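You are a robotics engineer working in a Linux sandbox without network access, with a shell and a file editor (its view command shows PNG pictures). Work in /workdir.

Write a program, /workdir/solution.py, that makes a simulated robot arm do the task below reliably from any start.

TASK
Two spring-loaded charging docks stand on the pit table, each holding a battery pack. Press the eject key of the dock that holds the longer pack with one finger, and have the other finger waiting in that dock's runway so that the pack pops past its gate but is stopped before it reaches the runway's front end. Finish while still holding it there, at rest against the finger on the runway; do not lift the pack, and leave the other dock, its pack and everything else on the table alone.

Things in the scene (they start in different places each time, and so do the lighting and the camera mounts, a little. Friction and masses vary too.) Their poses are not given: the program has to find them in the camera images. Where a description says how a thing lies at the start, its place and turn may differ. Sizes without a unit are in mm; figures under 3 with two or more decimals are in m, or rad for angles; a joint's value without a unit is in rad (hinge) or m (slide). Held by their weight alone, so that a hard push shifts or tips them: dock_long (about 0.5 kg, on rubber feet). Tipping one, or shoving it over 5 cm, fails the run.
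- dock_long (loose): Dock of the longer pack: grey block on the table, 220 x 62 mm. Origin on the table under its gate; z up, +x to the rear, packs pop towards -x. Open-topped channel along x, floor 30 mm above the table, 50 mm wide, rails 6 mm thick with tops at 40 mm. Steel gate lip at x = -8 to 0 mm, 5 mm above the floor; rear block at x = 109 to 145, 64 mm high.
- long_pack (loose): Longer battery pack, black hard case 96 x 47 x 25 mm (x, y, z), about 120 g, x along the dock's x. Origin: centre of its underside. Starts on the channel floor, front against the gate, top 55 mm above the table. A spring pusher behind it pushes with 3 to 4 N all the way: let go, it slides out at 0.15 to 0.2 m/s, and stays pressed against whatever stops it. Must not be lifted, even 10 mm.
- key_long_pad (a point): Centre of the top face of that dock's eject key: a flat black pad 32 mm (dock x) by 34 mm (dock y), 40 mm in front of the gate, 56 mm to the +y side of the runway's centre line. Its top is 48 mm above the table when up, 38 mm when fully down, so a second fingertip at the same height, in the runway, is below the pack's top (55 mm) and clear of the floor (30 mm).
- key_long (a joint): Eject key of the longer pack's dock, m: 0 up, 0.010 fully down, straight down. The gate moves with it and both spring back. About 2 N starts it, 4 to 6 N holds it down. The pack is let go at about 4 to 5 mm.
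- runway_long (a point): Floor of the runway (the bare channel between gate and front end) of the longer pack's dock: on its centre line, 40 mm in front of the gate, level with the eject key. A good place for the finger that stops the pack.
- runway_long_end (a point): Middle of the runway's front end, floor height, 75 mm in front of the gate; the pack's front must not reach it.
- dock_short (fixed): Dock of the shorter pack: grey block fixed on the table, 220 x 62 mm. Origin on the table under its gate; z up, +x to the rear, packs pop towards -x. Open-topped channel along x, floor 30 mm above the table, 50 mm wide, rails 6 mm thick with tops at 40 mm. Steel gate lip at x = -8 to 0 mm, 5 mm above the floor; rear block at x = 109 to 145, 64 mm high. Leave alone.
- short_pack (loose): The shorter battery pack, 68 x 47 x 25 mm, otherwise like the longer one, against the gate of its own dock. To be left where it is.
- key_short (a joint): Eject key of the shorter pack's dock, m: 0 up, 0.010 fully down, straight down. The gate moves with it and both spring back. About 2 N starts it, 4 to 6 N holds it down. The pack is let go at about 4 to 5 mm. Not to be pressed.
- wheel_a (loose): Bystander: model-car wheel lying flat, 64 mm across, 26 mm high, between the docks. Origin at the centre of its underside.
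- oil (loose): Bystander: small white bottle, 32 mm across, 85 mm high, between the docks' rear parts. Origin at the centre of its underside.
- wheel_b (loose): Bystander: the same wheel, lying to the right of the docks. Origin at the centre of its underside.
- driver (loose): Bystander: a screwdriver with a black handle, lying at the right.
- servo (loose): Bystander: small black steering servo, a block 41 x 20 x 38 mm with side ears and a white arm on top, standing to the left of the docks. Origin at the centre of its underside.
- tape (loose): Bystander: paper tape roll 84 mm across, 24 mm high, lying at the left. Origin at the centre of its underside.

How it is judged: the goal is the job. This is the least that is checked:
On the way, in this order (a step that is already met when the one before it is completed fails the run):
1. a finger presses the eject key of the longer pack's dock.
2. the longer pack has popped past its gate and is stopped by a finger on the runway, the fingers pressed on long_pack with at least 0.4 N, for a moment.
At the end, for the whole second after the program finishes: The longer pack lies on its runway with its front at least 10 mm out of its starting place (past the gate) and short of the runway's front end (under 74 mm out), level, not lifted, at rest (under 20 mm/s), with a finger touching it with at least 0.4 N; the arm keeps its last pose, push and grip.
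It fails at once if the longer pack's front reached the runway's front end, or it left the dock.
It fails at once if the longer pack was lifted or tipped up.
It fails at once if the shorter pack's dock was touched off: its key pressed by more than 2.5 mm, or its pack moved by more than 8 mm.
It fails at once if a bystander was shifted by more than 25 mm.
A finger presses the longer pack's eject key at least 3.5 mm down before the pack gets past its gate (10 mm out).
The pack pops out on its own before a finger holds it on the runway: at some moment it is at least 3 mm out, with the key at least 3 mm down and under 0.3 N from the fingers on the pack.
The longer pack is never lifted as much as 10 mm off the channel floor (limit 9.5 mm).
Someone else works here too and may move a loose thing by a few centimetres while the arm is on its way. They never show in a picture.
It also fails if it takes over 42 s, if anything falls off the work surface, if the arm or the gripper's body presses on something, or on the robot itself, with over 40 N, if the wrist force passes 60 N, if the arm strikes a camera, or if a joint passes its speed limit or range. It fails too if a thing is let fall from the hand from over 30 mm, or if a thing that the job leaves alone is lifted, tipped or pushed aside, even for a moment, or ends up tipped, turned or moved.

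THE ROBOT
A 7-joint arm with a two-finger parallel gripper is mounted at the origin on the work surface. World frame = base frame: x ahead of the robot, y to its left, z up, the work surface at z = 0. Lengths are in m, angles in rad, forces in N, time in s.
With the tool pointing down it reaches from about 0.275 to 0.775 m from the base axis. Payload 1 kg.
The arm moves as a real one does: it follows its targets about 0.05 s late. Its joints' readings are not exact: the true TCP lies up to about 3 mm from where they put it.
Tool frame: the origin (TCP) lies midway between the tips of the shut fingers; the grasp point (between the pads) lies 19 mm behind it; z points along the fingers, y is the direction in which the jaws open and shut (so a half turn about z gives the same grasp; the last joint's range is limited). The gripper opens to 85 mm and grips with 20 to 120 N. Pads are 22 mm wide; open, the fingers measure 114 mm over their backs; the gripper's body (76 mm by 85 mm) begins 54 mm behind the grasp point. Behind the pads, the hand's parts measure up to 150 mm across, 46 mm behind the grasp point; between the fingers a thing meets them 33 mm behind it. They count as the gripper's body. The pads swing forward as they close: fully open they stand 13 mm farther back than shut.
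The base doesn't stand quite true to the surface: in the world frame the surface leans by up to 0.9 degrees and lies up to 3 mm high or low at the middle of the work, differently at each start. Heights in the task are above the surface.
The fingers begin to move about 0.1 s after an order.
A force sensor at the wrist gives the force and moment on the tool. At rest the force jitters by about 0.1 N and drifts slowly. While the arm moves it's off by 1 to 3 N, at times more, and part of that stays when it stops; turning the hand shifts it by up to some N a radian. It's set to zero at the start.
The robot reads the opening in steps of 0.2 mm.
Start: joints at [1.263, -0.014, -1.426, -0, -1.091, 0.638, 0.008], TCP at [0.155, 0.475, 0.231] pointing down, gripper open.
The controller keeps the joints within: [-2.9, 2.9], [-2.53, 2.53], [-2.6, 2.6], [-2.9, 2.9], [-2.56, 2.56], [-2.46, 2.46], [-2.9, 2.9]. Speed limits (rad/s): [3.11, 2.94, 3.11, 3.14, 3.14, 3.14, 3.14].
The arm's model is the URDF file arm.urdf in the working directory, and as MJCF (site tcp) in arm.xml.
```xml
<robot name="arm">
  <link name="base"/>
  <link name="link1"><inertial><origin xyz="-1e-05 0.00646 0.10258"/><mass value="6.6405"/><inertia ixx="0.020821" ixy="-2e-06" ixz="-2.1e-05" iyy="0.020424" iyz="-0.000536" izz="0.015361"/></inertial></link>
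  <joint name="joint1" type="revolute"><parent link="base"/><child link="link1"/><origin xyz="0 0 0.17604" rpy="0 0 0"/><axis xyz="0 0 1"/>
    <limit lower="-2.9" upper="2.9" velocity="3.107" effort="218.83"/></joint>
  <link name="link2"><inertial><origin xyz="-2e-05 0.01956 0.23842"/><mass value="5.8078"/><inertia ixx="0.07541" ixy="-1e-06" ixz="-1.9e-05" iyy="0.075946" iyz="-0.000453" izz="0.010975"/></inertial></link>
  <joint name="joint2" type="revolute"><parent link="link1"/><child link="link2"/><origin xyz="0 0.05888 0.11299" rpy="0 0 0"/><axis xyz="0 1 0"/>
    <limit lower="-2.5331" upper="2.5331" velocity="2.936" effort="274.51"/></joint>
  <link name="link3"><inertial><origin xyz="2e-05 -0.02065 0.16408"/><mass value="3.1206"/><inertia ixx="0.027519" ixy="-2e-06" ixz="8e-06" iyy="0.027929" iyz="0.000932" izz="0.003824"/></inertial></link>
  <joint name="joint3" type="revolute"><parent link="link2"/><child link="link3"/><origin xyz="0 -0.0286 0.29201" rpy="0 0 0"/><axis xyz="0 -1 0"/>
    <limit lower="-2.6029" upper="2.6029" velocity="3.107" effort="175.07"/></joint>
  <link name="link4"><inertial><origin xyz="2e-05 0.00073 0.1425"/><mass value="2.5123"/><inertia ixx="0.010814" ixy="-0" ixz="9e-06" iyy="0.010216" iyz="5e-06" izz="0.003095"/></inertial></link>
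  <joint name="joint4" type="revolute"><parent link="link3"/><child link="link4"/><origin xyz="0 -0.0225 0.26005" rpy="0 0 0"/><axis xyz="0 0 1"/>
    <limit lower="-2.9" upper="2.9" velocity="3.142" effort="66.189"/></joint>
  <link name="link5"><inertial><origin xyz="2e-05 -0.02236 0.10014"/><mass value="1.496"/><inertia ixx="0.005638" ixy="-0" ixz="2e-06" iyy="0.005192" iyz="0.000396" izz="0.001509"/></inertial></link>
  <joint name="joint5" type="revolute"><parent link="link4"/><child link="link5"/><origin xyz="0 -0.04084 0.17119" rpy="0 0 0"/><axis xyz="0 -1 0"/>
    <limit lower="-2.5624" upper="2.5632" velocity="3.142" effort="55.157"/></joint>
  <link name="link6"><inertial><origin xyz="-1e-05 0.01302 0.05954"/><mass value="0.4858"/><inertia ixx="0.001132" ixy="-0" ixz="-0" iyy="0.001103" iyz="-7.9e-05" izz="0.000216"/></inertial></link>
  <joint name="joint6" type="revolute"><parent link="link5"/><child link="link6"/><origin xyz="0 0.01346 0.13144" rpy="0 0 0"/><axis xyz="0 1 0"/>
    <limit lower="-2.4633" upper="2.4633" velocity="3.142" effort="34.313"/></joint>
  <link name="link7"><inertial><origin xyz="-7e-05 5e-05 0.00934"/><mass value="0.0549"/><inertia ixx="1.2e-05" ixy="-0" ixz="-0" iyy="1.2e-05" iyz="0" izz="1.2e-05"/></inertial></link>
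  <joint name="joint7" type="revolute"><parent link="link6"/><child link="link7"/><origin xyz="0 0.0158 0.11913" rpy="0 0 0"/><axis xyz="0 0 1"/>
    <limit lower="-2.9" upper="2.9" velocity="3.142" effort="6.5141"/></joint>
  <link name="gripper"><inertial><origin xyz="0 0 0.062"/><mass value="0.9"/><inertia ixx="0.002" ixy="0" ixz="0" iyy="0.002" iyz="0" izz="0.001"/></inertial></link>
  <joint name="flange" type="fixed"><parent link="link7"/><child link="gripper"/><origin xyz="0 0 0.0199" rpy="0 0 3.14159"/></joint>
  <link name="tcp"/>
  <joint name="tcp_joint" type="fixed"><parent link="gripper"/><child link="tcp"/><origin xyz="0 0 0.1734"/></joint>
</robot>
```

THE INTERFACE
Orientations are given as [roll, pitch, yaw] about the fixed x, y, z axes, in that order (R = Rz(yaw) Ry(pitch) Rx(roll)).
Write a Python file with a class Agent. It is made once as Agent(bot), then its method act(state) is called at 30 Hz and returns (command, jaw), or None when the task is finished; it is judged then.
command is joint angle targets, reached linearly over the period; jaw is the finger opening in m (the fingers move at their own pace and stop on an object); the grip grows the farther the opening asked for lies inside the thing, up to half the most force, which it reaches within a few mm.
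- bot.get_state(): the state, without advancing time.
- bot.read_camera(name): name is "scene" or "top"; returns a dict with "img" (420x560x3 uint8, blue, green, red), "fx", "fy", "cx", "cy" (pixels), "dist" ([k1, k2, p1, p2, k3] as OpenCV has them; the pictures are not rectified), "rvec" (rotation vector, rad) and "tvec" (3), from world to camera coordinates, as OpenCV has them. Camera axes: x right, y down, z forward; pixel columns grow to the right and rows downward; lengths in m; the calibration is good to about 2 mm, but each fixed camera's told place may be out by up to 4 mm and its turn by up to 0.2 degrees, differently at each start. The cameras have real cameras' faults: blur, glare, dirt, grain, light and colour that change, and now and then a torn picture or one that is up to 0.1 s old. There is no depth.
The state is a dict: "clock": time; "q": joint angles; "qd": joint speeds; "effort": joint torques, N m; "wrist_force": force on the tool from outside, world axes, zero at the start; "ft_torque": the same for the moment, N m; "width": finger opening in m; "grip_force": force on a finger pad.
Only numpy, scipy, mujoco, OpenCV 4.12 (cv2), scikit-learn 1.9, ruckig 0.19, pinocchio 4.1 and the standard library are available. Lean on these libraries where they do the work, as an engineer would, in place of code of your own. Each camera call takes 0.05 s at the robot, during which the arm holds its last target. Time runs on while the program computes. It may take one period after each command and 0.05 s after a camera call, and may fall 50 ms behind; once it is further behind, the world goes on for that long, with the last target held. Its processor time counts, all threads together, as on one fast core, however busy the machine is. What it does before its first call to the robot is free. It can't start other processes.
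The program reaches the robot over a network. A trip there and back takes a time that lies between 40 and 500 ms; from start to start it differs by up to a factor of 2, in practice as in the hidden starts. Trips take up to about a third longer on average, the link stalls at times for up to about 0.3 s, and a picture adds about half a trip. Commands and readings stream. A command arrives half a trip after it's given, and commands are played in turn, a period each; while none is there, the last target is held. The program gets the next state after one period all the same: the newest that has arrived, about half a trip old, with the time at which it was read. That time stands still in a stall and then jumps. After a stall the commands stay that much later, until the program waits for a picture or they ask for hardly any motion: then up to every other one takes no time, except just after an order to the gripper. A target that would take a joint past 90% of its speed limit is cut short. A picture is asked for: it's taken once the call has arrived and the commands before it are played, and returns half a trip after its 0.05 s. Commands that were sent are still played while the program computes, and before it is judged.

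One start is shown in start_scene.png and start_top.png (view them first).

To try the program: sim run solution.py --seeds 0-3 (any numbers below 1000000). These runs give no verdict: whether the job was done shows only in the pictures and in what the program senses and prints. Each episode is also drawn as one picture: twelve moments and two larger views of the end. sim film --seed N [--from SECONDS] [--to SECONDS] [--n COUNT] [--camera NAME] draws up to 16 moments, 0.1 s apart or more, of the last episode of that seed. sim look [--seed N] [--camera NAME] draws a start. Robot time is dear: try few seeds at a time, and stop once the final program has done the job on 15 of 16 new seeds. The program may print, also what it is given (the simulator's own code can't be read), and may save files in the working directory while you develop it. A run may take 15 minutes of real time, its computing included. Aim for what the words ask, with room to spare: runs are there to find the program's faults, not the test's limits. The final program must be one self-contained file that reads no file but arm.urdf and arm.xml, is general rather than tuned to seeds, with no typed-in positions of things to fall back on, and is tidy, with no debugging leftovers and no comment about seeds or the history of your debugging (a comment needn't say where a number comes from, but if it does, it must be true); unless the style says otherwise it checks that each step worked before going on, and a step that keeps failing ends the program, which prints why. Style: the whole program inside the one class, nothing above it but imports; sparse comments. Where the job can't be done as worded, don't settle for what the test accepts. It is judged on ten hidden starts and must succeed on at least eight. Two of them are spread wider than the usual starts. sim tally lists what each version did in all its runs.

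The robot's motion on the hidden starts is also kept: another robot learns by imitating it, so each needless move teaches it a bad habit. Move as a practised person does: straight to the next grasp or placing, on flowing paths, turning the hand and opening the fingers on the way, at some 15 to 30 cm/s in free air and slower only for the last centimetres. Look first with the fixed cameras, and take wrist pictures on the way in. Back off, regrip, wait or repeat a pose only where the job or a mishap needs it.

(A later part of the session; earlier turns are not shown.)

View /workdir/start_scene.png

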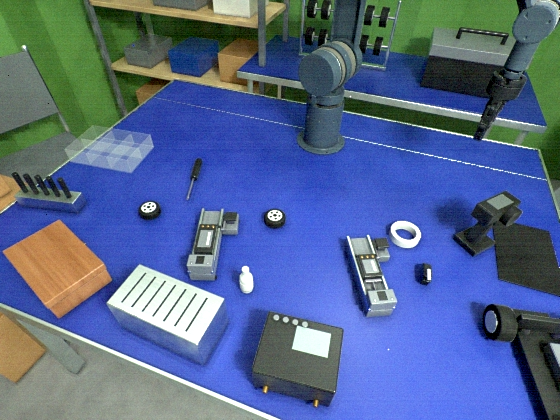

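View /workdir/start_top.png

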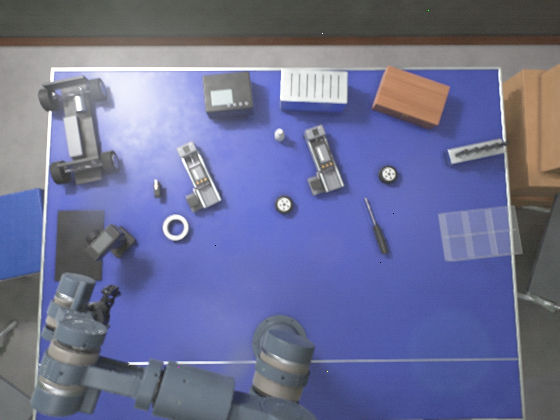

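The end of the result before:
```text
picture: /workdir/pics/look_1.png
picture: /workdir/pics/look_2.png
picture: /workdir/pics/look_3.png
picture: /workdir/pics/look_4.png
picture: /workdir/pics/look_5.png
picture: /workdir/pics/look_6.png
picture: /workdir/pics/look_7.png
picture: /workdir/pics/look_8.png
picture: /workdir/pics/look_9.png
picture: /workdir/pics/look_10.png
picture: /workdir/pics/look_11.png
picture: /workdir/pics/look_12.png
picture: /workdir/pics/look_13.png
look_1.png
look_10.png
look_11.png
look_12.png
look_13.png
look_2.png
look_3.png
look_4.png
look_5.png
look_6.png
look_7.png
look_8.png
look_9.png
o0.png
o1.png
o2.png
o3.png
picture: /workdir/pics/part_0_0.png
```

```bash
cd /workdir; python3 -c "
import cv2,numpy as np
im=[cv2.imread(f'pics/look_{i}.png') for i in range(1,13)]
print(im[0].shape)
im=[cv2.resize(i,(560,420))[70:270,110:450] for i in im]
cv2.imwrite('pics/m.png',cv2.resize(np.vstack([np.hstack(im[i:i+3]) for i in range(0,12,3)]),None,fx=1.6,fy=1.6,interpolation=cv2.INTER_CUBIC))"
```

View /workdir/pics/m.png

View /workdir/pics/part_0_0.png

```text
(420, 560, 3)
```

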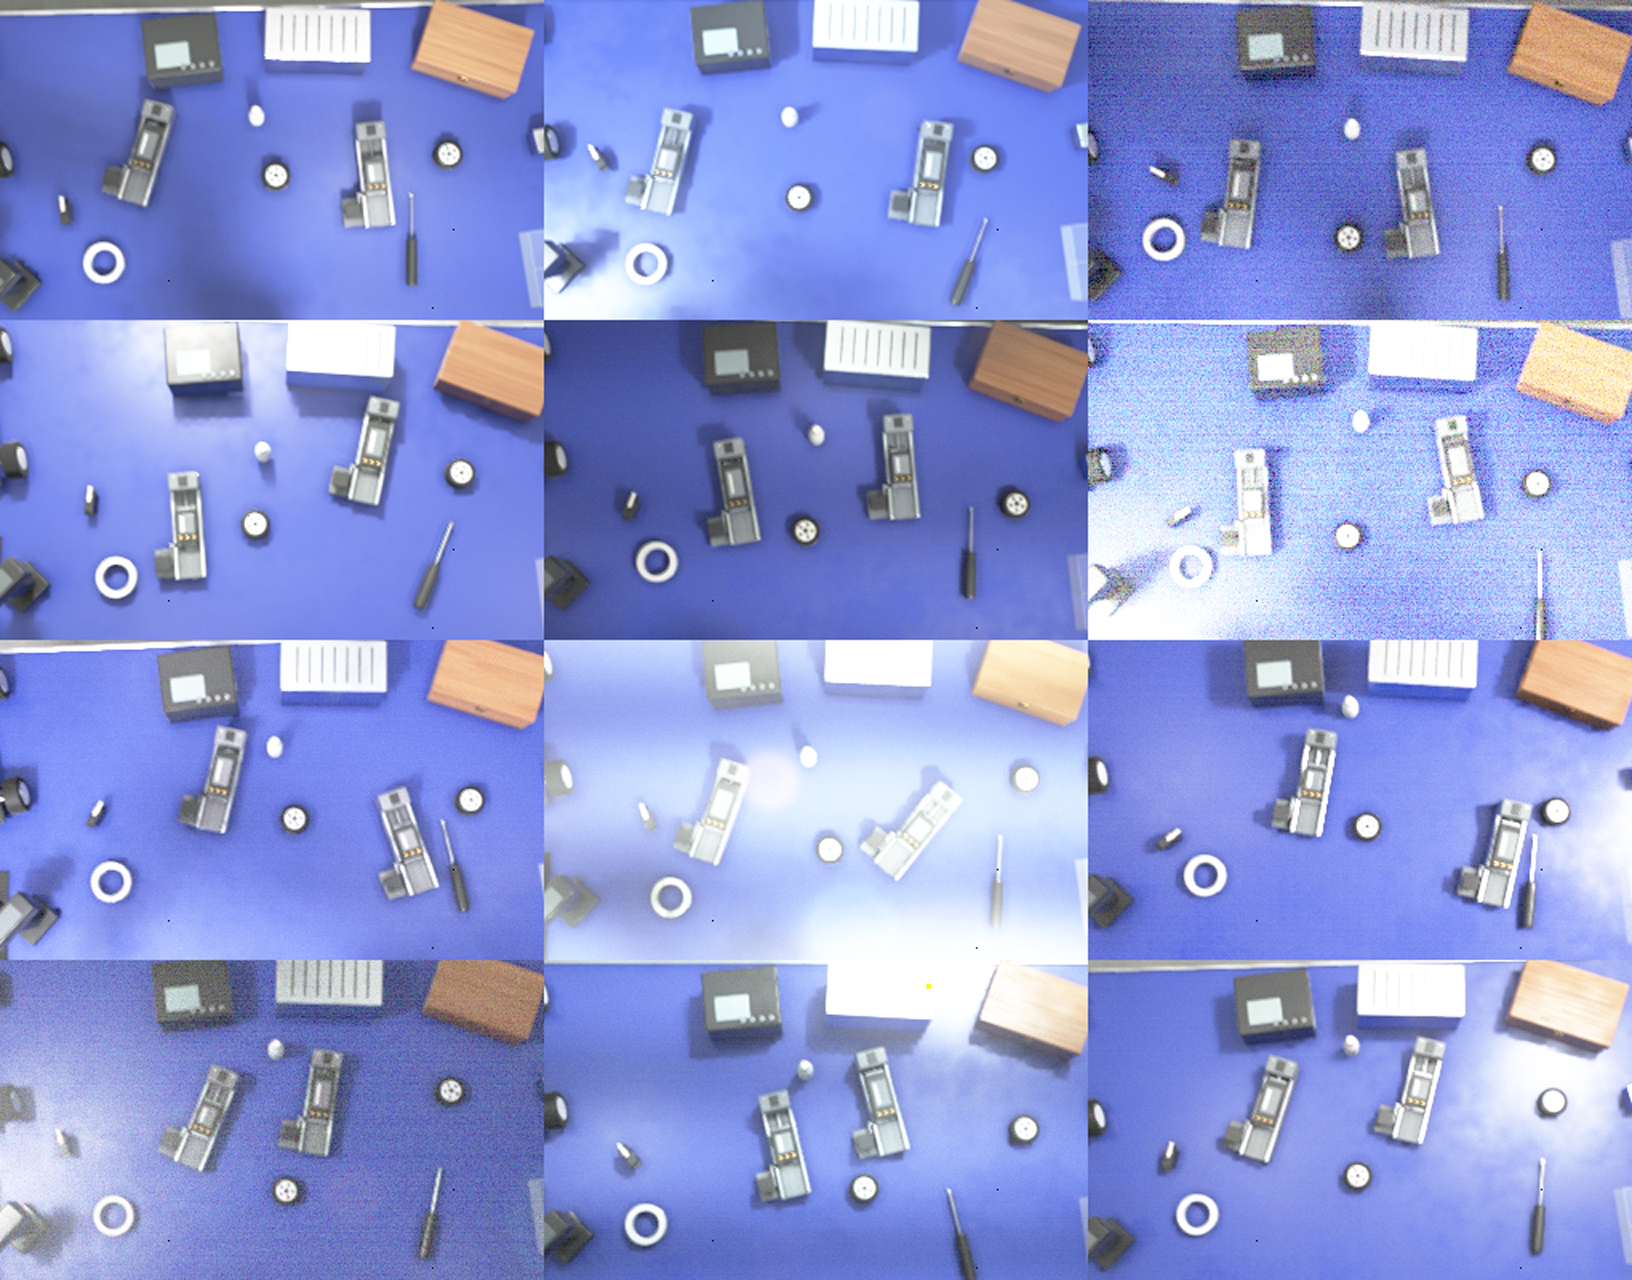

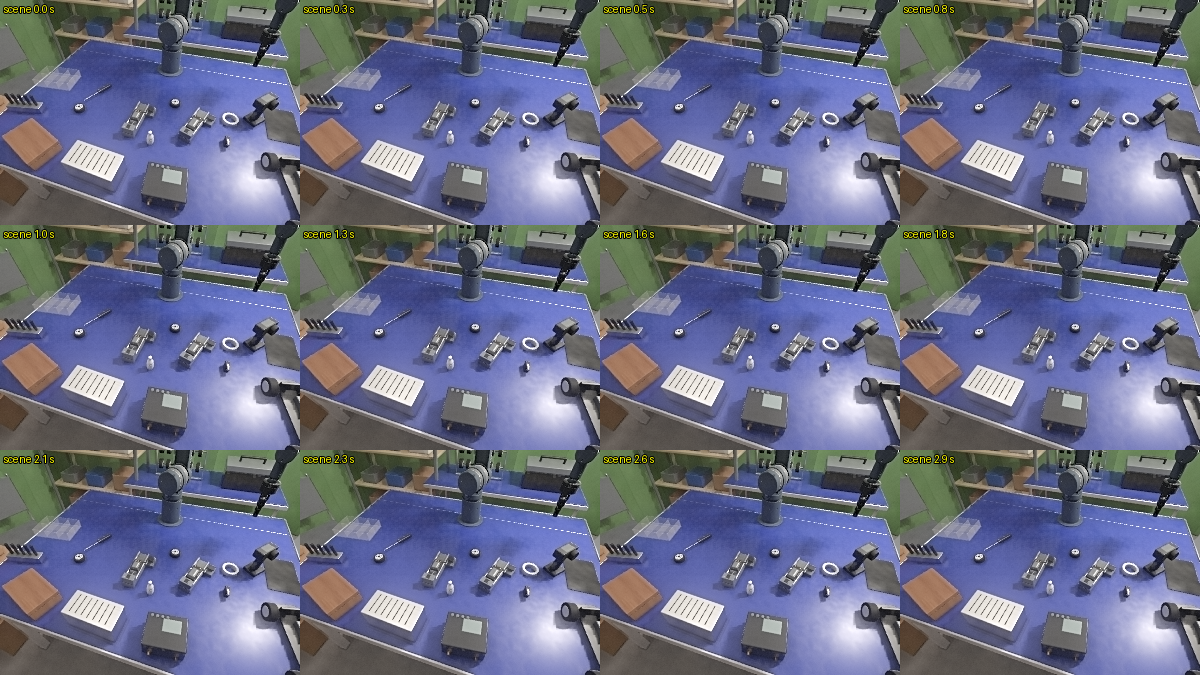

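```bash
cd /workdir; python3 -c "
import cv2,numpy as np,pickle,glob
rows=[]
for f in sorted(glob.glob('data/g_*')):
    d=pickle.load(open(f,'rb'))
    im=np.mean([x['img'] for x in d['scene']],0).astype(np.uint8)
    rows.append(cv2.resize(im[180:340,150:440],None,fx=3.3,fy=3.3,interpolation=cv2.INTER_LANCZOS4))
cv2.imwrite('pics/m.png',np.vstack([np.hstack(rows[:2]),np.hstack(rows[2:])]))"
```

View /workdir/pics/m.png

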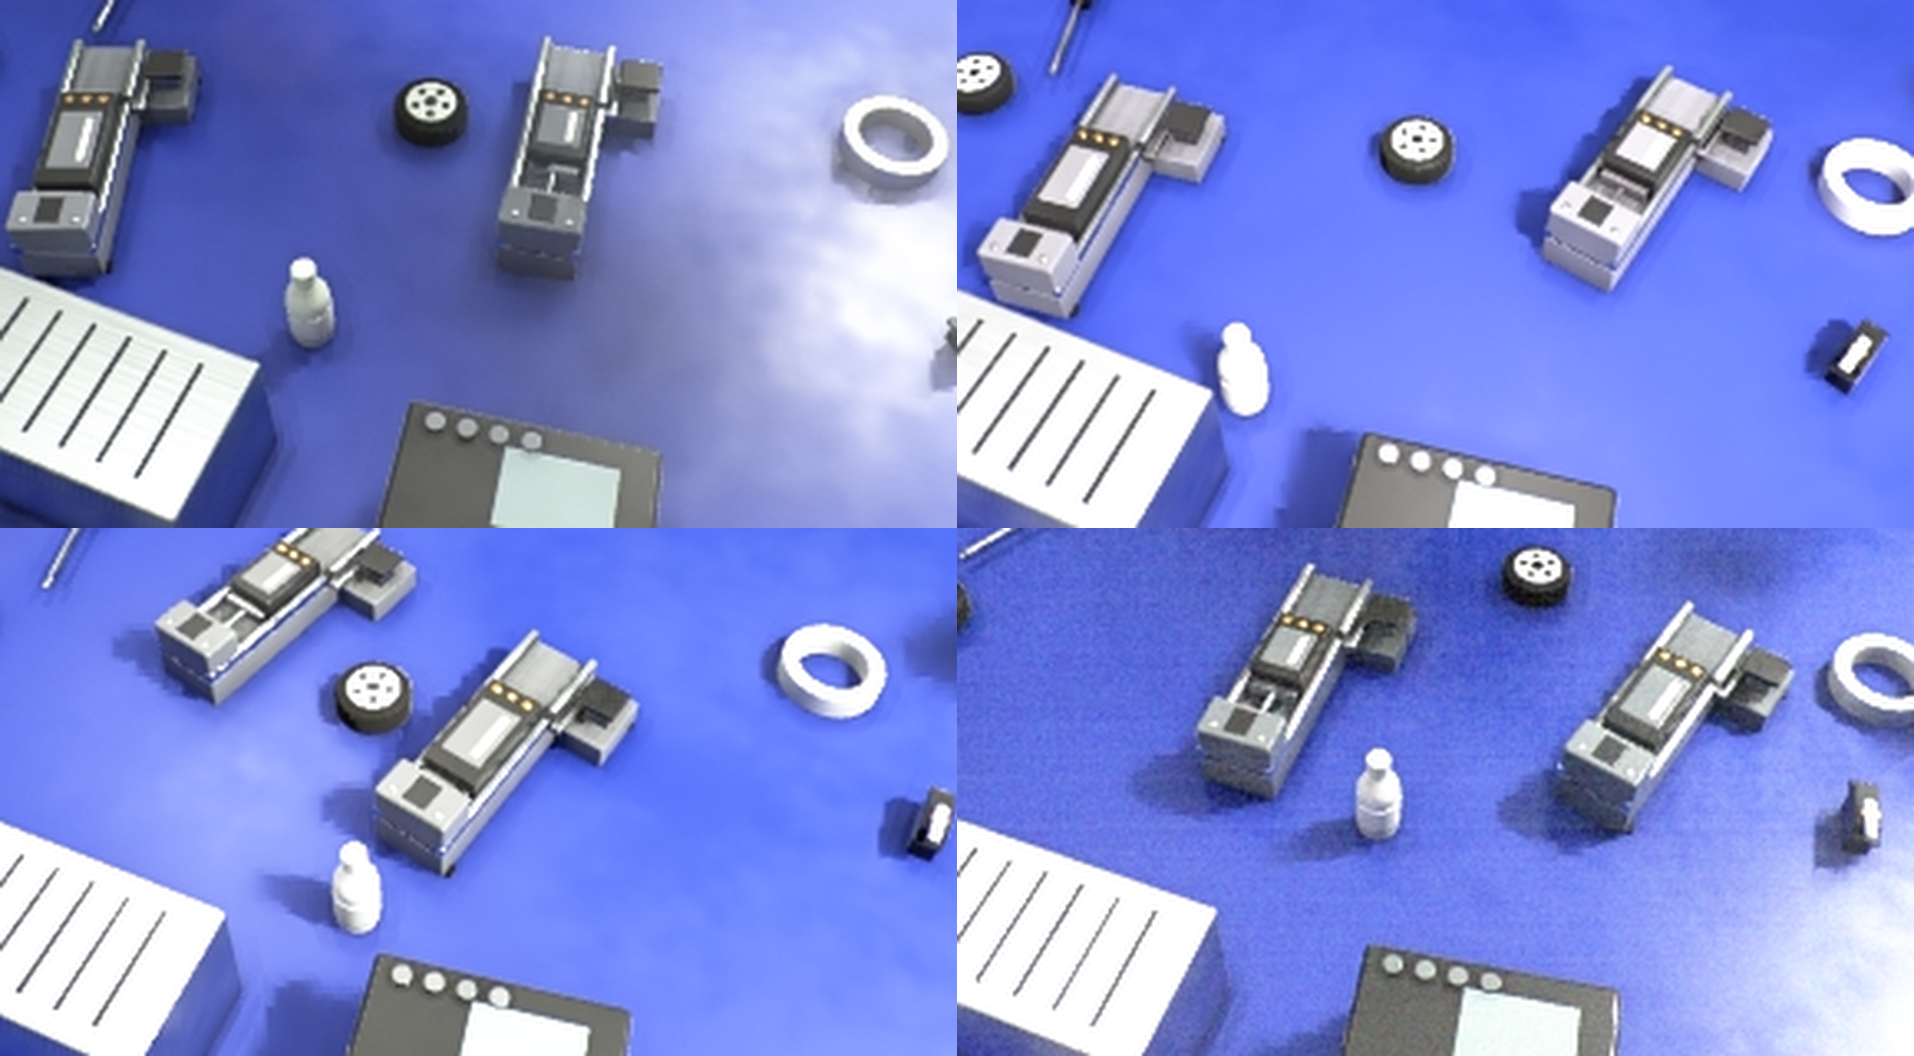

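```bash
cd /workdir; cat > vis.py <<'E'
import cv2
import numpy as np
from scipy.optimize import least_squares


class Agent:
    LONG, SHORT = 96, 68
    PLANE = 0.048
    WINDOW = (-0.092, 0.176, -0.056, 0.096)
    COLOURS = dict(table=(.55, 1), body=(.7, .15), floor=(.7, .15), rail=(.95, .1), black=(.25, 0),
                   pad=(.3, 0), label=(.85, .1), contact=(.7, -.6), pusher=(.55, .1))

    def dock_boxes(self, length):
        return [(-72, -10, 31, 78, 0, 24, "body"), (-75, 145, -31, 31, 0, 30, "body"),
                (-75, 109, -25, 25, 30, 30, "floor"), (-56, -24, 39, 73, 42, 48, "pad"),
                (-75, 109, -31, -25, 30, 40, "rail"), (-75, 109, 25, 31, 30, 40, "rail"),
                (0, length, -23.5, 23.5, 40, 55, "black"), (length, length + 6, -20, 20, 32, 48, "pusher"),
                (18, length - 12, -16, 16, 55, 55, "label"),
                *[(4, 11, y - 3.5, y + 3.5, 55, 55, "contact") for y in (-14, 0, 14)],
                (109, 145, -31, 31, 30, 64, "body"), (117, 137, -9, 9, 64, 64, "black")]

    @staticmethod
    def turn(yaw):
        c, s = np.cos(yaw), np.sin(yaw)
        return np.array([[c, -s], [s, c]])

    def look(self, name):
        return self.prepare(self.bot.read_camera(name))

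    def prepare(self, shot):
        blue, green, red = cv2.split(shot["img"].astype(np.float32) / 255)
        warm = (red + green) / 2
        rot = cv2.Rodrigues(np.asarray(shot["rvec"], float))[0]
        view = dict(shot, rot=rot, eye=-rot.T @ shot["tvec"], img=cv2.merge([warm, blue - warm]))
        view["K"] = np.array([[shot["fx"], 0, shot["cx"]], [0, shot["fy"], shot["cy"]], [0, 0, 1]])
        return view

    def flatten(self, view, pose, window, step):
        """The picture as it falls on the key's plane; columns run along the pose's x, rows along its y."""
        x0, x1, y0, y1 = window
        grid = np.eye(3)
        grid[:2, :2] = self.turn(pose[2]) * step
        grid[:2, 2] = pose[:2] + self.turn(pose[2]) @ (x0, y0)
        rot = view["rot"]
        to_camera = np.c_[rot[:, :2], rot[:, 2] * self.PLANE + view["tvec"]] @ grid
        size = round((x1 - x0) / step), round((y1 - y0) / step)
        u, v = cv2.initUndistortRectifyMap(view["K"], view["dist"], np.linalg.inv(to_camera), np.eye(3),
                                           size, cv2.CV_32FC1)
        return cv2.remap(view["img"], u, v, cv2.INTER_LINEAR, borderMode=cv2.BORDER_REPLICATE)

    def render(self, eye, pose, length, step):
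        """Per kind of face, how much of each flattened pixel it covers, and its usual colour."""
        fine = 3
        x0, x1, y0, y1 = self.WINDOW
        size = round((x1 - x0) / step), round((y1 - y0) / step)
        eye = np.r_[self.turn(-pose[2]) @ (eye[:2] - pose[:2]), eye[2]]
        canvas = np.zeros((size[1] * fine, size[0] * fine), np.uint8)
        kinds = [("table", 2)]
        for *box, stuff in self.dock_boxes(length):
            box = np.reshape(box, (3, 2)) / 1000
            for axis in range(3):
                if box[axis, 0] < eye[axis] < box[axis, 1] or (axis < 2 and box[2, 0] == box[2, 1]):
                    continue
                side = int(eye[axis] > box[axis, 0])
                corners = np.roll([[side] * 4, [0, 0, 1, 1], [0, 1, 1, 0]], axis, 0)
                points = np.take_along_axis(box, corners, 1).T
                flat = eye[:2] + (points[:, :2] - eye[:2]) * (eye[2] - self.PLANE) / (eye[2] - points[:, 2:])
                pixels = ((flat - (x0, y0)) / step + .5) * fine - .5
                kind = stuff, axis if stuff == "body" or axis == 2 else 0
                if kind not in kinds:
                    kinds.append(kind)
                cv2.fillConvexPoly(canvas, np.round(pixels * 16).astype(np.int32), kinds.index(kind), shift=4)
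        cover = [cv2.resize(np.float32(canvas == i), size, interpolation=cv2.INTER_AREA) for i in range(len(kinds))]
        cover = np.dstack([cv2.GaussianBlur(c, (0, 0), .002 / step) for c in cover])
        colours = [np.multiply(self.COLOURS[stuff], 1 if axis == 2 else .7) for stuff, axis in kinds]
        return cover, np.float32(colours) * np.float32((1, .5))

    def search(self, view, centre, reach, yaws, count):
        """The best few template matches within reach of a point."""
        step = .004
        x0, x1, y0, y1 = self.WINDOW
        window = x0 - reach, x1 + reach, y0 - reach, y1 + reach
        hits = []
        for yaw in yaws:
            pose = np.r_[centre, yaw]
            cover, colours = self.render(view["eye"], pose, self.LONG, step)
            flat = self.flatten(view, pose, window, step)
            match = cv2.matchTemplate(self.detail(flat, step), self.detail(cover @ colours, step), cv2.TM_CCOEFF_NORMED)
            for _ in range(count):
                _, score, _, peak = cv2.minMaxLoc(match)
                cv2.circle(match, peak, 12, -1, -1)
                hits.append((score, np.r_[centre + self.turn(yaw) @ (np.multiply(peak, step) - reach), yaw]))
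        found = []
        for score, pose in sorted(hits, key=lambda hit: -hit[0]):
            if len(found) < count and all(np.linalg.norm(pose[:2] - other[:2]) > .07 for other,_ in found):
                found.append((pose,score))
        return found

    @staticmethod
    def detail(img, step):
        return img - cv2.GaussianBlur(img, (0, 0), .02 / step)

    def fit(self, view, pose, length):
        """Refine a pose with the faces' colours left free; also gives the share of the picture explained."""
        step = .002
        cover, colours = self.render(view["eye"], pose, length, step)
        near = cv2.dilate(np.uint8(cover[..., 0] < .5), np.ones((9, 9), np.uint8)) > 0
        y, x = np.nonzero(near)
        x, y = x / near.shape[1] - .5, y / near.shape[0] - .5
        light = np.linalg.qr(np.c_[np.ones_like(x), x, y, x * x, x * y])[0]
        faces = cover[near][:, 1:]
        faces = faces[:, faces.sum(0) > 1]
        faces = np.linalg.qr(faces - light @ (light.T @ faces))[0]
        unit = np.array([.001, .001, .01])

        def misfit(shift):
            seen = self.flatten(view, pose + shift * unit, self.WINDOW, step)[near]
            seen = seen - light @ (light.T @ seen)
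            return (seen - faces @ (faces.T @ seen)).ravel() / (np.linalg.norm(seen) + 1e-9)

        def slope(shift):
            return np.stack([misfit(shift + d) - misfit(shift - d) for d in np.eye(3) / 2], 1)

        best = least_squares(misfit, np.zeros(3), slope, method="lm", ftol=1e-3, max_nfev=10)
        return pose + best.x * unit, 1 - 2 * best.cost
E
cat > t1.py <<'E'
import pickle,glob,time,cv2,numpy as np
from vis import Agent
np.set_printoptions(precision=4,suppress=True)
a=Agent();acc={}
for f in sorted(glob.glob('data/g_*')):
    d=pickle.load(open(f,'rb'));print(f)
    V={n:a.prepare(d[n][0]) for n in('top','scene')}
    for n in V:
        t=time.process_time();c=a.search(V[n],np.array([.5,0]),.42,np.radians(np.arange(-72,73,6)),4);print(n,time.process_time()-t)
        for p,s in c:
            t=time.process_time();r=[a.fit(V[n],p,L) for L in(96,68)]
            print('  ',p,round(s,2),r[0][0],round(r[0][1],3),round(r[1][1],3),round(time.process_time()-t,3))
        for p,s in c[:2]:
            r=[a.fit(V[n],p,L) for L in(96,68)];k=int(r[1][1]>r[0][1]);p=a.fit(V[n],r[k][0],(96,68)[k])[0]
            v=dict(V[n],img=np.mean([x['img'] for x in d[n]],0).astype(np.float32))
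            im=a.flatten(v,p,a.WINDOW,.0005)
            cov,col=a.render(v['eye'],p,(96,68)[k],.0005)
            m=cov@col; m=np.dstack([m[...,0]+m[...,1],m[...,0],m[...,0]])*220
            acc.setdefault((n,k),[]).append((im,m))
cv2.imwrite('pics/m.png',np.vstack([np.hstack([acc[k][1][0],acc[k][2][0],acc[k][2][1]]) for k in sorted(acc)]))
E
python3 t1.py
```

View /workdir/pics/m.png

```text
data/g_1799215776355.pkl
top 0.781894495
   [0.468  0.1133 0.1047] 0.71 [0.469  0.1147 0.103 ] 0.791 0.833 0.299
   [ 0.5917 -0.2562  0.3142] 0.7 [ 0.5922 -0.2584  0.3208] 0.82 0.75 0.399
   [ 0.7679 -0.4698  1.2566] 0.36 [ 0.7636 -0.4742  1.2651] 0.579 0.575 0.463
   [ 0.884 -0.2    0.   ] 0.26 [ 0.8865 -0.2062  0.0037] 0.473 0.324 0.478
scene 0.7240943230000001
   [0.4764 0.1101 0.1047] 0.57 [0.4771 0.112  0.1014] 0.68 0.729 0.344
   [ 0.6005 -0.2575  0.3142] 0.51 [ 0.6    -0.2602  0.3202] 0.749 0.631 0.431
   [ 0.5549 -0.4552  0.9425] 0.25 [ 0.554  -0.4519  0.9325] 0.468 0.412 0.435
   [0.7561 0.2039 0.1047] 0.25 [0.7562 0.2007 0.117 ] 0.348 0.361 0.45
data/g_1799215776613.pkl
top 0.8082609480000009
   [ 0.5915 -0.2196  0.1047] 0.59 [ 0.5904 -0.2197  0.067 ] 0.794 0.736 0.307
   [ 0.4178  0.2097 -0.2094] 0.59 [ 0.4196  0.2104 -0.2511] 0.726 0.74 0.336
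   [ 0.884 -0.208  0.   ] 0.27 [ 0.8882 -0.2124  0.047 ] 0.481 0.353 0.462
   [ 0.7792 -0.3564 -0.4189] 0.27 [ 0.7846 -0.3549 -0.3913] 0.521 0.399 0.413
scene 0.7605856160000002
   [ 0.592 -0.212  0.   ] 0.53 [ 0.5919 -0.214   0.0484] 0.794 0.691 0.351
   [ 0.4225  0.2128 -0.2094] 0.45 [ 0.4249  0.2145 -0.2583] 0.725 0.82 0.414
   [0.7442 0.2026 0.1047] 0.24 [0.7429 0.2017 0.0999] 0.342 0.303 0.431
   [ 0.5122 -0.3654  0.2094] 0.24 [ 0.5162 -0.3643  0.2389] 0.442 0.388 0.481
data/g_1799215776748.pkl
top 0.8524352059999991
   [ 0.4402 -0.1194 -0.3142] 0.68 [ 0.4387 -0.1201 -0.3039] 0.739 0.78 0.293
   [ 0.5296  0.104  -0.3142] 0.66 [ 0.528   0.1028 -0.2768] 0.779 0.736 0.416
   [ 0.7705 -0.4748  1.2566] 0.27 [ 0.7684 -0.476   1.2528] 0.505 0.498 0.463
   [ 0.888 -0.204  0.   ] 0.26 [ 0.8909 -0.2065  0.021 ] 0.455 0.335 0.448
scene 0.8666979829999981
   [ 0.5207  0.1026 -0.3142] 0.62 [ 0.5227  0.1027 -0.2829] 0.829 0.755 0.401
   [ 0.4364 -0.1181 -0.3142] 0.61 [ 0.4362 -0.1188 -0.3104] 0.771 0.844 0.255
   [ 0.5834 -0.4224  1.1519] 0.26 [ 0.578  -0.4168  1.0651] 0.51 0.584 0.478
   [ 0.2907 -0.0591  0.8378] 0.25 [ 0.2928 -0.0594  0.8412] 0.191 0.178 0.464
data/g_1799215777127.pkl
top 0.7540814010000005
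   [ 0.4501  0.2476 -0.3142] 0.65 [ 0.4511  0.249  -0.3375] 0.776 0.715 0.323
   [ 0.4981 -0.0561 -0.1047] 0.62 [ 0.4997 -0.0592 -0.0502] 0.776 0.83 0.462
   [ 0.7693 -0.4786  1.2566] 0.37 [ 0.7624 -0.4814  1.244 ] 0.62 0.62 0.511
   [ 0.888 -0.208  0.   ] 0.27 [ 0.8897 -0.2158 -0.0206] 0.495 0.379 0.51
scene 0.8740863370000014
   [ 0.4977 -0.0601 -0.1047] 0.57 [ 0.4977 -0.0611 -0.0562] 0.678 0.771 0.469
   [ 0.445   0.245  -0.3142] 0.57 [ 0.445   0.2472 -0.3334] 0.778 0.694 0.479
   [ 0.5179 -0.3591 -0.3142] 0.27 [ 0.5195 -0.359  -0.3149] 0.387 0.356 0.498
   [ 0.3194  0.1302 -0.3142] 0.26 [ 0.3203  0.1274 -0.2875] 0.472 0.413 0.476
[ WARN:0@13.032] global loadsave.cpp:1063 imwrite_ Unsupported depth image for selected encoder is fallbacked to CV_8U.
```

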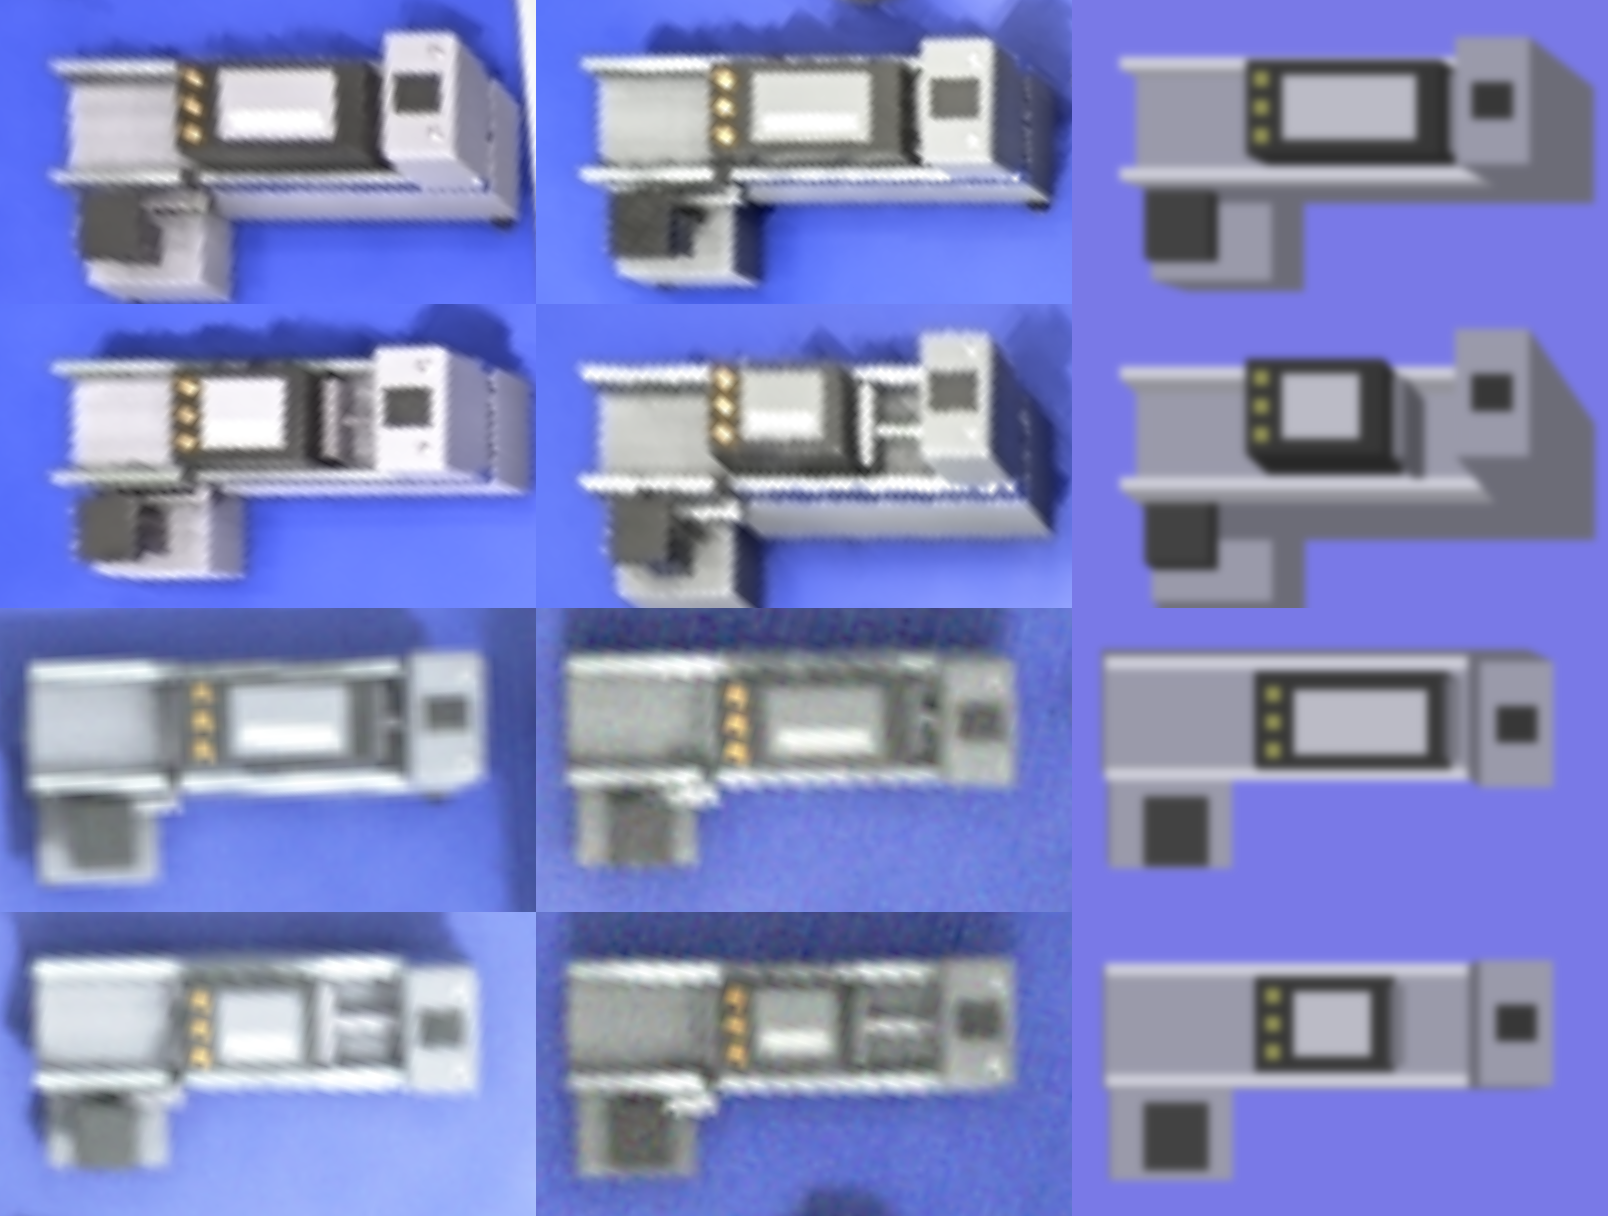

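```bash
cd /workdir; cat > solution.py <<'E'
import cv2
import mujoco
import numpy as np
from ruckig import InputParameter, Ruckig, Trajectory
from scipy.optimize import least_squares
from scipy.spatial.transform import Rotation


class Agent:
    """Finds the longer pack's dock, straddles its rail, and presses the key with the other finger in the runway."""

    DT = 1 / 30
    LONG, SHORT = 96, 68
    KEY_TOP = 0.048
    STRADDLE = (-0.040, 0.028)  # dock frame, midway between the key and the runway's centre line
    JAW = 0.047
    TIP_SETBACK = 0.0025  # of the fingertips behind the TCP at that opening
    HOVER, CLEARANCE, STROKE, HEIGHT_DOUBT = 0.045, 0.010, 0.007, 0.010
    WINDOW = (-0.092, 0.176, -0.056, 0.096)
    # Brightness and blueness.
    COLOURS = dict(table=(.55, .5), body=(.7, .07), floor=(.7, .07), rail=(.95, .05), black=(.25, 0), pad=(.3, 0),
                   label=(.8, .05), stripe=(1, 0), contact=(.7, -.3), pusher=(.7, .05))

    class Failure(Exception):
        pass

    def __init__(self, bot):
        cv2.setNumThreads(1)
        self.bot = bot
        self.model = mujoco.MjModel.from_xml_path("arm.xml")
        self.data = mujoco.MjData(self.model)
        self.state = bot.get_state()
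        self.q = np.array(self.state["q"])
        self.point, axes = self.tool(self.q)
        self.yaw = np.arctan2(-axes[0, 1], axes[1, 1])
        self.lag = 0.3
        self.script = self.job()

    def act(self, state):
        self.state = state
        try:
            return next(self.script)
        except StopIteration:
            return None
        except self.Failure as why:
            print("Giving up:", why)
            return None

    def job(self):
        dock, height, skew = self.survey()
        yield from self.travel(dock, height)
        dock = self.find_again(dock + skew) - skew
        print('again',dock,self.lag)
        yield from self.press(dock, height)
        for _ in range(30):
            yield self.command(self.point, self.yaw)

    # Motion

    def tool(self, q):
        self.data.qpos[:] = q
        mujoco.mj_kinematics(self.model, self.data)
        site = self.data.site("tcp")
        return site.xpos.copy(), site.xmat.reshape(3, 3).copy()

    def command(self, point, yaw):
        """Joint targets for the tool pointing down, its jaws along the y axis of a frame with that yaw."""
        wanted = Rotation.from_euler("yz", (np.pi, yaw)).as_matrix()
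        jacobian = np.zeros((6, 7))
        ease = np.array([1, 1, 1, .05, 1, 1, 1])
        q = self.q
        for _ in range(3):
            at, axes = self.tool(q)
            mujoco.mj_comPos(self.model, self.data)
            mujoco.mj_jacSite(self.model, self.data, jacobian[:3], jacobian[3:], self.data.site("tcp").id)
            error = np.r_[point - at, Rotation.from_matrix(wanted @ axes.T).as_rotvec()]
            q = q + ease * np.linalg.lstsq(jacobian * ease, error, rcond=None)[0]
        if np.abs(q - self.q).max() > 2.5 * self.DT or np.any(np.abs(q) > self.model.jnt_range[:, 1] - .02):
            raise self.Failure("the dock is out of the arm's reach")
        self.q, self.point, self.yaw = q, np.array(point), yaw
        return q.copy(), self.JAW

    def glide(self, controls, yaw, speed, end_speed=0.0):
        """Follow a Bezier curve from the present target, turning on the way, and time the link's lag."""
        curve = np.array([self.point, *controls])[:, None]
        t = np.linspace(0, 1, 400)[:, None]
        while len(curve) > 1:
            curve = curve[:-1] * (1 - t) + curve[1:] * t
        curve = curve[0]
        along = np.r_[0, np.cumsum(np.linalg.norm(np.diff(curve, axis=0), axis=1))]
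        plan, profile = InputParameter(1), Trajectory(1)
        plan.current_position, plan.target_position, plan.target_velocity = [0], [along[-1]], [end_speed]
        plan.max_velocity, plan.max_acceleration, plan.max_jerk = [speed], [.7], [4]
        Ruckig(1).calculate(plan, profile)
        first_yaw, sent, lags = self.yaw, [], []
        for time in np.linspace(0, profile.duration, int(profile.duration / self.DT) + 2)[1:]:
            gone = profile.at_time(time)[0][0]
            share = gone / along[-1]
            sent.append([np.interp(gone, along, c) for c in curve.T])
            yield self.command(sent[-1], first_yaw + (yaw - first_yaw) * share ** 2 * (3 - 2 * share))
            behind = np.linalg.norm(sent - self.tool(self.state["q"])[0], axis=1)[::-1].argmin()
            lags.append((behind + 1) * self.DT)
        return np.median(lags[len(lags) // 2:])

    def over_key(self, dock, height, gap):
        """TCP position and yaw that put one fingertip a gap above the key and the other over the runway."""
        point = np.r_[dock[:2] + self.turn(dock[2]) @ self.STRADDLE, height + self.KEY_TOP - self.TIP_SETBACK + gap]
        unwound = self.yaw + self.q[6] + np.arctan2(point[1], point[0]) - np.arctan2(self.point[1], self.point[0])
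        return point, dock[2] + np.pi * np.round((unwound - dock[2]) / np.pi)

    def travel(self, dock, height):
        goal, yaw = self.over_key(dock, height, self.HOVER)
        middle = (self.point + goal) / 2
        middle[:2] *= max(1, .46 / np.linalg.norm(middle[:2]))  # swing clear of the base
        middle[2] = self.point[2]
        self.lag = yield from self.glide([middle, goal + (0, 0, .09), goal], yaw, .28)

    def press(self, dock, height):
        start, yaw = self.over_key(dock, height, self.CLEARANCE)
        speed = min(.025, .005 / self.lag)
        yield from self.glide([start + (0, 0, .025), start + (0, 0, .02), start], yaw, .15, speed)
        print('press', self.state['clock'], start, speed)
        rest = None
        while self.point[2] > start[2] - .024:
            z = self.tool(self.state["q"])[0][2]
            f = self.state["wrist_force"][2]
            if z > start[2] - .001 or rest is None: rest = f
            if f - rest > 1.8: break
            yield self.command(np.r_[start[:2], max(self.point[2] - speed * self.DT, min(self.point[2], z - .007))], yaw)
        print('contact', z, self.point[2])
        while self.point[2] > z - .0065:
            yield self.command(self.point - (0, 0, speed * self.DT), yaw)

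    # Finding the dock. A pose is (x, y, yaw) as it would be on a surface at z = 0.

    def survey(self):
        """The longer pack's dock, the surface's height there, and how far off the scene camera sees the dock."""
        views = [self.look("top"), self.look("scene")]
        yaws = np.radians(np.arange(-72, 73, 8))
        hits = self.search(views[0], np.array([.52, 0]), (.25, .45), yaws, 2)
        fits = [[[self.fit(view, pose, length) for length in (self.LONG, self.SHORT)] for view in views] for _, pose in hits]
        longer = [sum(long[1] - short[1] for long, short in dock) for dock in fits]
        print(hits, longer)
        top, scene = (long[0] for long, _ in fits[np.argmax(longer)])
        rows, seen = [[0, 0, 1.3]], [0]
        for view, pose in zip(views, (top, scene)):
            slant = (pose[:2] - view["eye"][:2]) / (view["eye"][2] - self.KEY_TOP)
            rows += [[1, 0, slant[0]], [0, 1, slant[1]]]
            seen += [*pose[:2]]
        x, y, height = np.linalg.lstsq(rows, seen, rcond=None)[0]
        dock = np.array([x, y, (top[2] + scene[2]) / 2])
        print('survey',dock,height,scene-dock)
        return dock, height, scene - dock

    def find_again(self, pose):
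        view = self.look("scene")
        (score, found), = self.search(view, pose[:2], (.08, .08), pose[2] + np.radians(np.arange(-24, 25, 8)), 1)
        found, quality = self.fit(view, found, self.LONG)
        print(score, quality, found - pose)
        return found

    def look(self, name):
        shot = self.bot.read_camera(name)
        blue, green, red = cv2.split(shot["img"].astype(np.float32) / 255)
        bright = (red + green) / 2
        rot = cv2.Rodrigues(np.asarray(shot["rvec"], float))[0]
        lens = np.array([[shot["fx"], 0, shot["cx"]], [0, shot["fy"], shot["cy"]], [0, 0, 1]])
        return dict(shot, img=cv2.merge([bright, blue - bright]), lens=lens, rot=rot, eye=-rot.T @ shot["tvec"])

    @staticmethod
    def turn(yaw):
        c, s = np.cos(yaw), np.sin(yaw)
        return np.array([[c, -s], [s, c]])

    def flatten(self, view, pose, window, step):
        """The picture as it falls on the key's plane; columns run along the pose's x, rows along its y."""
        x0, x1, y0, y1 = window
        grid = np.eye(3)
        grid[:2, :2] = self.turn(pose[2]) * step
        grid[:2, 2] = pose[:2] + self.turn(pose[2]) @ (x0, y0)
        rot = view["rot"]
        to_camera = np.c_[rot[:, :2], rot[:, 2] * self.KEY_TOP + view["tvec"]] @ grid
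        size = round((x1 - x0) / step), round((y1 - y0) / step)
        u, v = cv2.initUndistortRectifyMap(view["lens"], view["dist"], np.linalg.inv(to_camera), np.eye(3),
                                           size, cv2.CV_32FC1)
        return cv2.remap(view["img"], u, v, cv2.INTER_LINEAR, borderMode=cv2.BORDER_REPLICATE)

    @staticmethod
    def dock_boxes(length, out):
        """x, y and z ranges in mm, in painting order, with the pack some way out of its place."""
        front, back = -out, length - out
        return [(-69, -11, 31, 80, 0, 23, "body"), (-75, 145, -31, 31, 0, 30, "body"),
                (-75, 109, -25, 25, 30, 30, "floor"), (-56, -24, 39, 73, 40, 48, "pad"),
                (-75, 109, -31, -25, 30, 40, "rail"), (-75, 109, 25, 31, 30, 40, "rail"),
                (front, back, -23.5, 23.5, 35, 55, "black"),
                (back + 2, back + 7, -20, 20, 32, 48, "pusher"), (back + 7, 109, -3, 3, 43, 43, "pusher"),
                (front + .2 * length, back - .19 * length, -17, 17, 55, 55, "label"),
                (front + .23 * length, back - .22 * length, 4, 13, 55, 55, "stripe"),
                *[(front + 3, front + 11, y - 4, y + 4, 55, 55, "contact") for y in (-14, 0, 14)],
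                (109, 145, -31, 31, 30, 64, "body"), (116, 138, -9, 9, 64, 64, "black")]

    def render(self, eye, pose, length, step, out=0):
        """For each kind of face, how much of each flattened pixel it covers, and its usual colour."""
        fine = 3
        x0, x1, y0, y1 = self.WINDOW
        size = round((x1 - x0) / step), round((y1 - y0) / step)
        eye = np.r_[self.turn(-pose[2]) @ (eye[:2] - pose[:2]), eye[2]]
        canvas = np.zeros((size[1] * fine, size[0] * fine), np.uint8)
        kinds = [("table", 2)]
        quads = [np.roll([[0, 0, 0, 0], [0, 0, 1, 1], [0, 1, 1, 0]], axis, 0).T for axis in range(3)]
        for *box, stuff in self.dock_boxes(length, out):
            box = np.reshape(box, (3, 2)) / 1000
            for axis in range(3):
                if box[axis, 0] < eye[axis] < box[axis, 1] or (axis < 2 and box[2, 0] == box[2, 1]):
                    continue
                corners = box[[0, 1, 2], quads[axis]]
                corners[:, axis] = np.clip(eye[axis], *box[axis])
                flat = eye[:2] + (corners[:, :2] - eye[:2]) * (eye[2] - self.KEY_TOP) / (eye[2] - corners[:, 2:])
                pixels = ((flat - (x0, y0)) / step + .5) * fine - .5
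                kind = stuff, axis if stuff == "body" or axis == 2 else 0
                if kind not in kinds:
                    kinds.append(kind)
                cv2.fillConvexPoly(canvas, np.int32(pixels * 16), kinds.index(kind), shift=4)
        cover = [cv2.resize(np.float32(canvas == i), size, interpolation=cv2.INTER_AREA) for i in range(len(kinds))]
        cover = np.dstack([cv2.GaussianBlur(c, (0, 0), .002 / step) for c in cover])
        return cover, np.float32([np.multiply(self.COLOURS[stuff], 1 if axis == 2 else .7) for stuff, axis in kinds])

    def search(self, view, centre, reach, yaws, count):
        """The best few (score, pose) template matches within an x and y reach of a point."""
        step = .004
        hits = []
        for yaw in yaws:
            pose = np.r_[centre, yaw]
            span = np.round(np.abs(self.turn(yaw)) @ reach / step) * step
            cover, colours = self.render(view["eye"], pose, self.LONG, step)
            flat = self.flatten(view, pose, self.WINDOW + np.outer(span, (-1, 1)).ravel(), step)
            flat, template = (img - cv2.blur(img, (17, 17)) for img in (flat, cover @ colours))
            match = cv2.matchTemplate(flat, template, cv2.TM_CCOEFF_NORMED)
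            for _ in range(count):
                _, score, _, peak = cv2.minMaxLoc(match)
                cv2.circle(match, peak, 15, -1, -1)
                hits.append((score, np.r_[centre + self.turn(yaw) @ (np.multiply(peak, step) - span), yaw]))
        best = []
        for score, pose in sorted(hits, key=lambda hit: -hit[0]):
            if all(np.linalg.norm(pose[:2] - other[:2]) > .06 for _, other in best):
                best.append((score, pose))
        return best[:count]

    def fit(self, view, pose, length, out=0):
        """Refine a pose with the faces' colours left free; also gives the share of the picture explained."""
        step = .002
        cover, _ = self.render(view["eye"], pose, length, step, out)
        near = cv2.dilate(np.uint8(cover[..., 0] < .5), np.ones((9, 9), np.uint8)) > 0
        y, x = (np.argwhere(near) / near.shape - .5).T
        light = np.c_[np.ones_like(x), x, y, x * x, x * y]
        faces = cover[near][:, 1:]
        basis = np.linalg.qr(np.c_[light, faces[:, faces.sum(0) > 1]])[0]
        light, faces = np.hsplit(basis, [light.shape[1]])
        unit = np.array([.001, .001, .01])

        def misfit(shift):
            seen = self.flatten(view, pose + shift * unit, self.WINDOW, step)[near]
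            seen = seen - light @ (light.T @ seen)
            return (seen - faces @ (faces.T @ seen)).ravel() / (np.linalg.norm(seen) + 1e-9)

        def slope(shift):
            return np.stack([misfit(shift + d) - misfit(shift - d) for d in np.eye(3) / 2], 1)

        best = least_squares(misfit, np.zeros(3), slope, method="lm", ftol=1e-3, max_nfev=10)
        return pose + best.x * unit, 1 - 2 * best.cost
E
cat > mkdev.py <<'E'
src=open('solution.py').read()
open('dev.py','w').write(src+'''

import pickle, time, os
np.set_printoptions(precision=4, suppress=True, linewidth=200)
Base = Agent
class Bot:
    def __init__(s, bot, log): s.bot, s.log = bot, log
    def get_state(s): return s.bot.get_state()
    def read_camera(s, n):
        r = s.bot.read_camera(n); s.log['shots'].append((n, len(s.log['ticks']), r)); return r
class Agent(Base):
    def __init__(s, bot):
        s.log = dict(shots=[], ticks=[]); super().__init__(Bot(bot, s.log))
    def act(s, st):
        t = time.process_time(); r = super().act(st); t = time.process_time() - t
        if t > .04: print('cpu', st['clock'], round(t, 3))
        s.log['ticks'].append((st, r, s.point.copy(), s.yaw))
        if r is None:
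            s.bot.read_camera('scene')
            name = 'data/r_%d.pkl' % (time.time() * 1000); pickle.dump(s.log, open(name, 'wb')); print(name)
        return r
''')
E
cat > off.py <<'E'
import pickle,glob,time,numpy as np
from solution import Agent
np.set_printoptions(precision=4,suppress=True,linewidth=200)
for f in sorted(glob.glob('data/g_*')):
    d=pickle.load(open(f,'rb'))
    class B:
        def get_state(s): return d['state']
        def read_camera(s,n): return d[n][0]
    a=Agent(B());st=dict(d['state']);Q=[];P=[]
    while True:
        t=time.process_time();r=a.act(st);t=time.process_time()-t
        if t>.03:print('cpu',t)
        if r is None:break
        Q.append(r[0]);P.append(a.point);st['q']=Q[max(0,len(Q)-6)]
    Q=np.array(Q);print(len(Q)/30,Q[-1],np.abs(np.diff(Q,axis=0)).max(0)*30,np.linalg.norm(np.array(P)[:,:2],axis=1).min())
E
OMP_NUM_THREADS=1 OPENBLAS_NUM_THREADS=1 python3 off.py; python3 off.py | grep cpu
```

```text
[(0.6881014704704285, array([0.4716, 0.1144, 0.1396])), (0.6668335199356079, array([ 0.5939, -0.2576,  0.2793]))] [np.float64(-0.10862406418342674), np.float64(0.3082438888203607)]
survey [ 0.5963 -0.2601  0.321 ] -0.0013562404866456212 [ 0.0042 -0.0003 -0.0034]
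cpu 1.198768243
0.715202808380127 0.7814357054089967 [ 0.0003 -0.      0.0001]
again [ 0.5966 -0.2601  0.321 ] 0.2
cpu 0.10745745199999979
press 0.0 [ 0.5498 -0.2461  0.0541] 0.024999999999999998
contact 0.034624928893177837 0.029624928893177804
6.366666666666666 [-0.4146  0.4199 -1.386  -0.     -0.8275  0.5082 -0.7356] [0.6918 0.5421 0.3512 0.     0.2751 0.1308 0.3931] 0.40214460613223085
[(0.5988622903823853, array([ 0.4186,  0.2122, -0.2793])), (0.5741509795188904, array([ 0.588, -0.216,  0.   ]))] [np.float64(-0.10875338321795558), np.float64(0.2551166901013133)]
survey [ 0.5915 -0.2175  0.0599] -0.0009027970788452744 [ 0.001   0.0032 -0.0095]
cpu 1.1196089909999998
0.7398090958595276 0.837273484107699 [-0.      0.      0.0002]
again [ 0.5915 -0.2175  0.0601] 0.2
cpu 0.10088154999999999
press 0.0 [ 0.5499 -0.1919  0.0546] 0.024999999999999998
contact 0.03507793641176571 0.030077936411765982
6.2 [-0.3293  0.3629 -1.4525 -0.     -0.8492  0.477  -0.3894] [0.6781 0.5152 0.3088 0.     0.2684 0.1255 0.3483] 0.40999524275252763
[(0.7231132984161377, array([ 0.5283,  0.1016, -0.2793])), (0.6194233298301697, array([ 0.4402, -0.1186, -0.2793]))] [np.float64(0.2074361711992847), np.float64(-0.1289650139136338)]
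survey [ 0.5261  0.1027 -0.2784] 0.0011097538316760826 [-0.003   0.0002 -0.0041]
cpu 1.1009084960000002
0.7537643909454346 0.8445804933726164 [-0.0001  0.      0.0001]
again [ 0.5261  0.1027 -0.2783] 0.2
cpu 0.10331257500000035
press 0.0 [0.4953 0.1406 0.0566] 0.024999999999999998
contact 0.03709051833232768 0.032090518332327456
5.166666666666667 [ 0.284   0.1692 -1.6647  0.     -0.9236  0.3841  0.5622] [0.6068 0.3612 0.2308 0.     0.233  0.1693 0.6206] 0.45291677091865074
[(0.620072066783905, array([ 0.5 , -0.06,  0.  ])), (0.587040364742279, array([ 0.4538,  0.2479, -0.2793]))] [np.float64(-0.14086411840112978), np.float64(0.2544156570234304)]
survey [ 0.4496  0.2478 -0.3327] 0.0010402814797142446 [-0.0026 -0.0007  0.0033]
cpu 1.0753427669999995
0.770691990852356 0.7831428545332138 [-0.0015 -0.     -0.0042]
again [ 0.4481  0.2478 -0.3368] 0.2
cpu 0.11456825300000073
press 0.0 [0.4196 0.2875 0.0565] 0.024999999999999998
contact 0.037029245136934036 0.03202924513693395
4.666666666666667 [ 0.6082  0.1516 -1.6834  0.     -0.931   0.3756  0.945 ] [0.5686 0.283  0.1686 0.     0.2107 0.2216 1.1709] 0.4775216849372455
cpu 2.5166029659999998
cpu 0.2741184030000001
cpu 2.585059812
cpu 0.286425951
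cpu 2.5938456910000003
cpu 0.342193086
cpu 2.5136388909999994
cpu 0.42122480500000137
```

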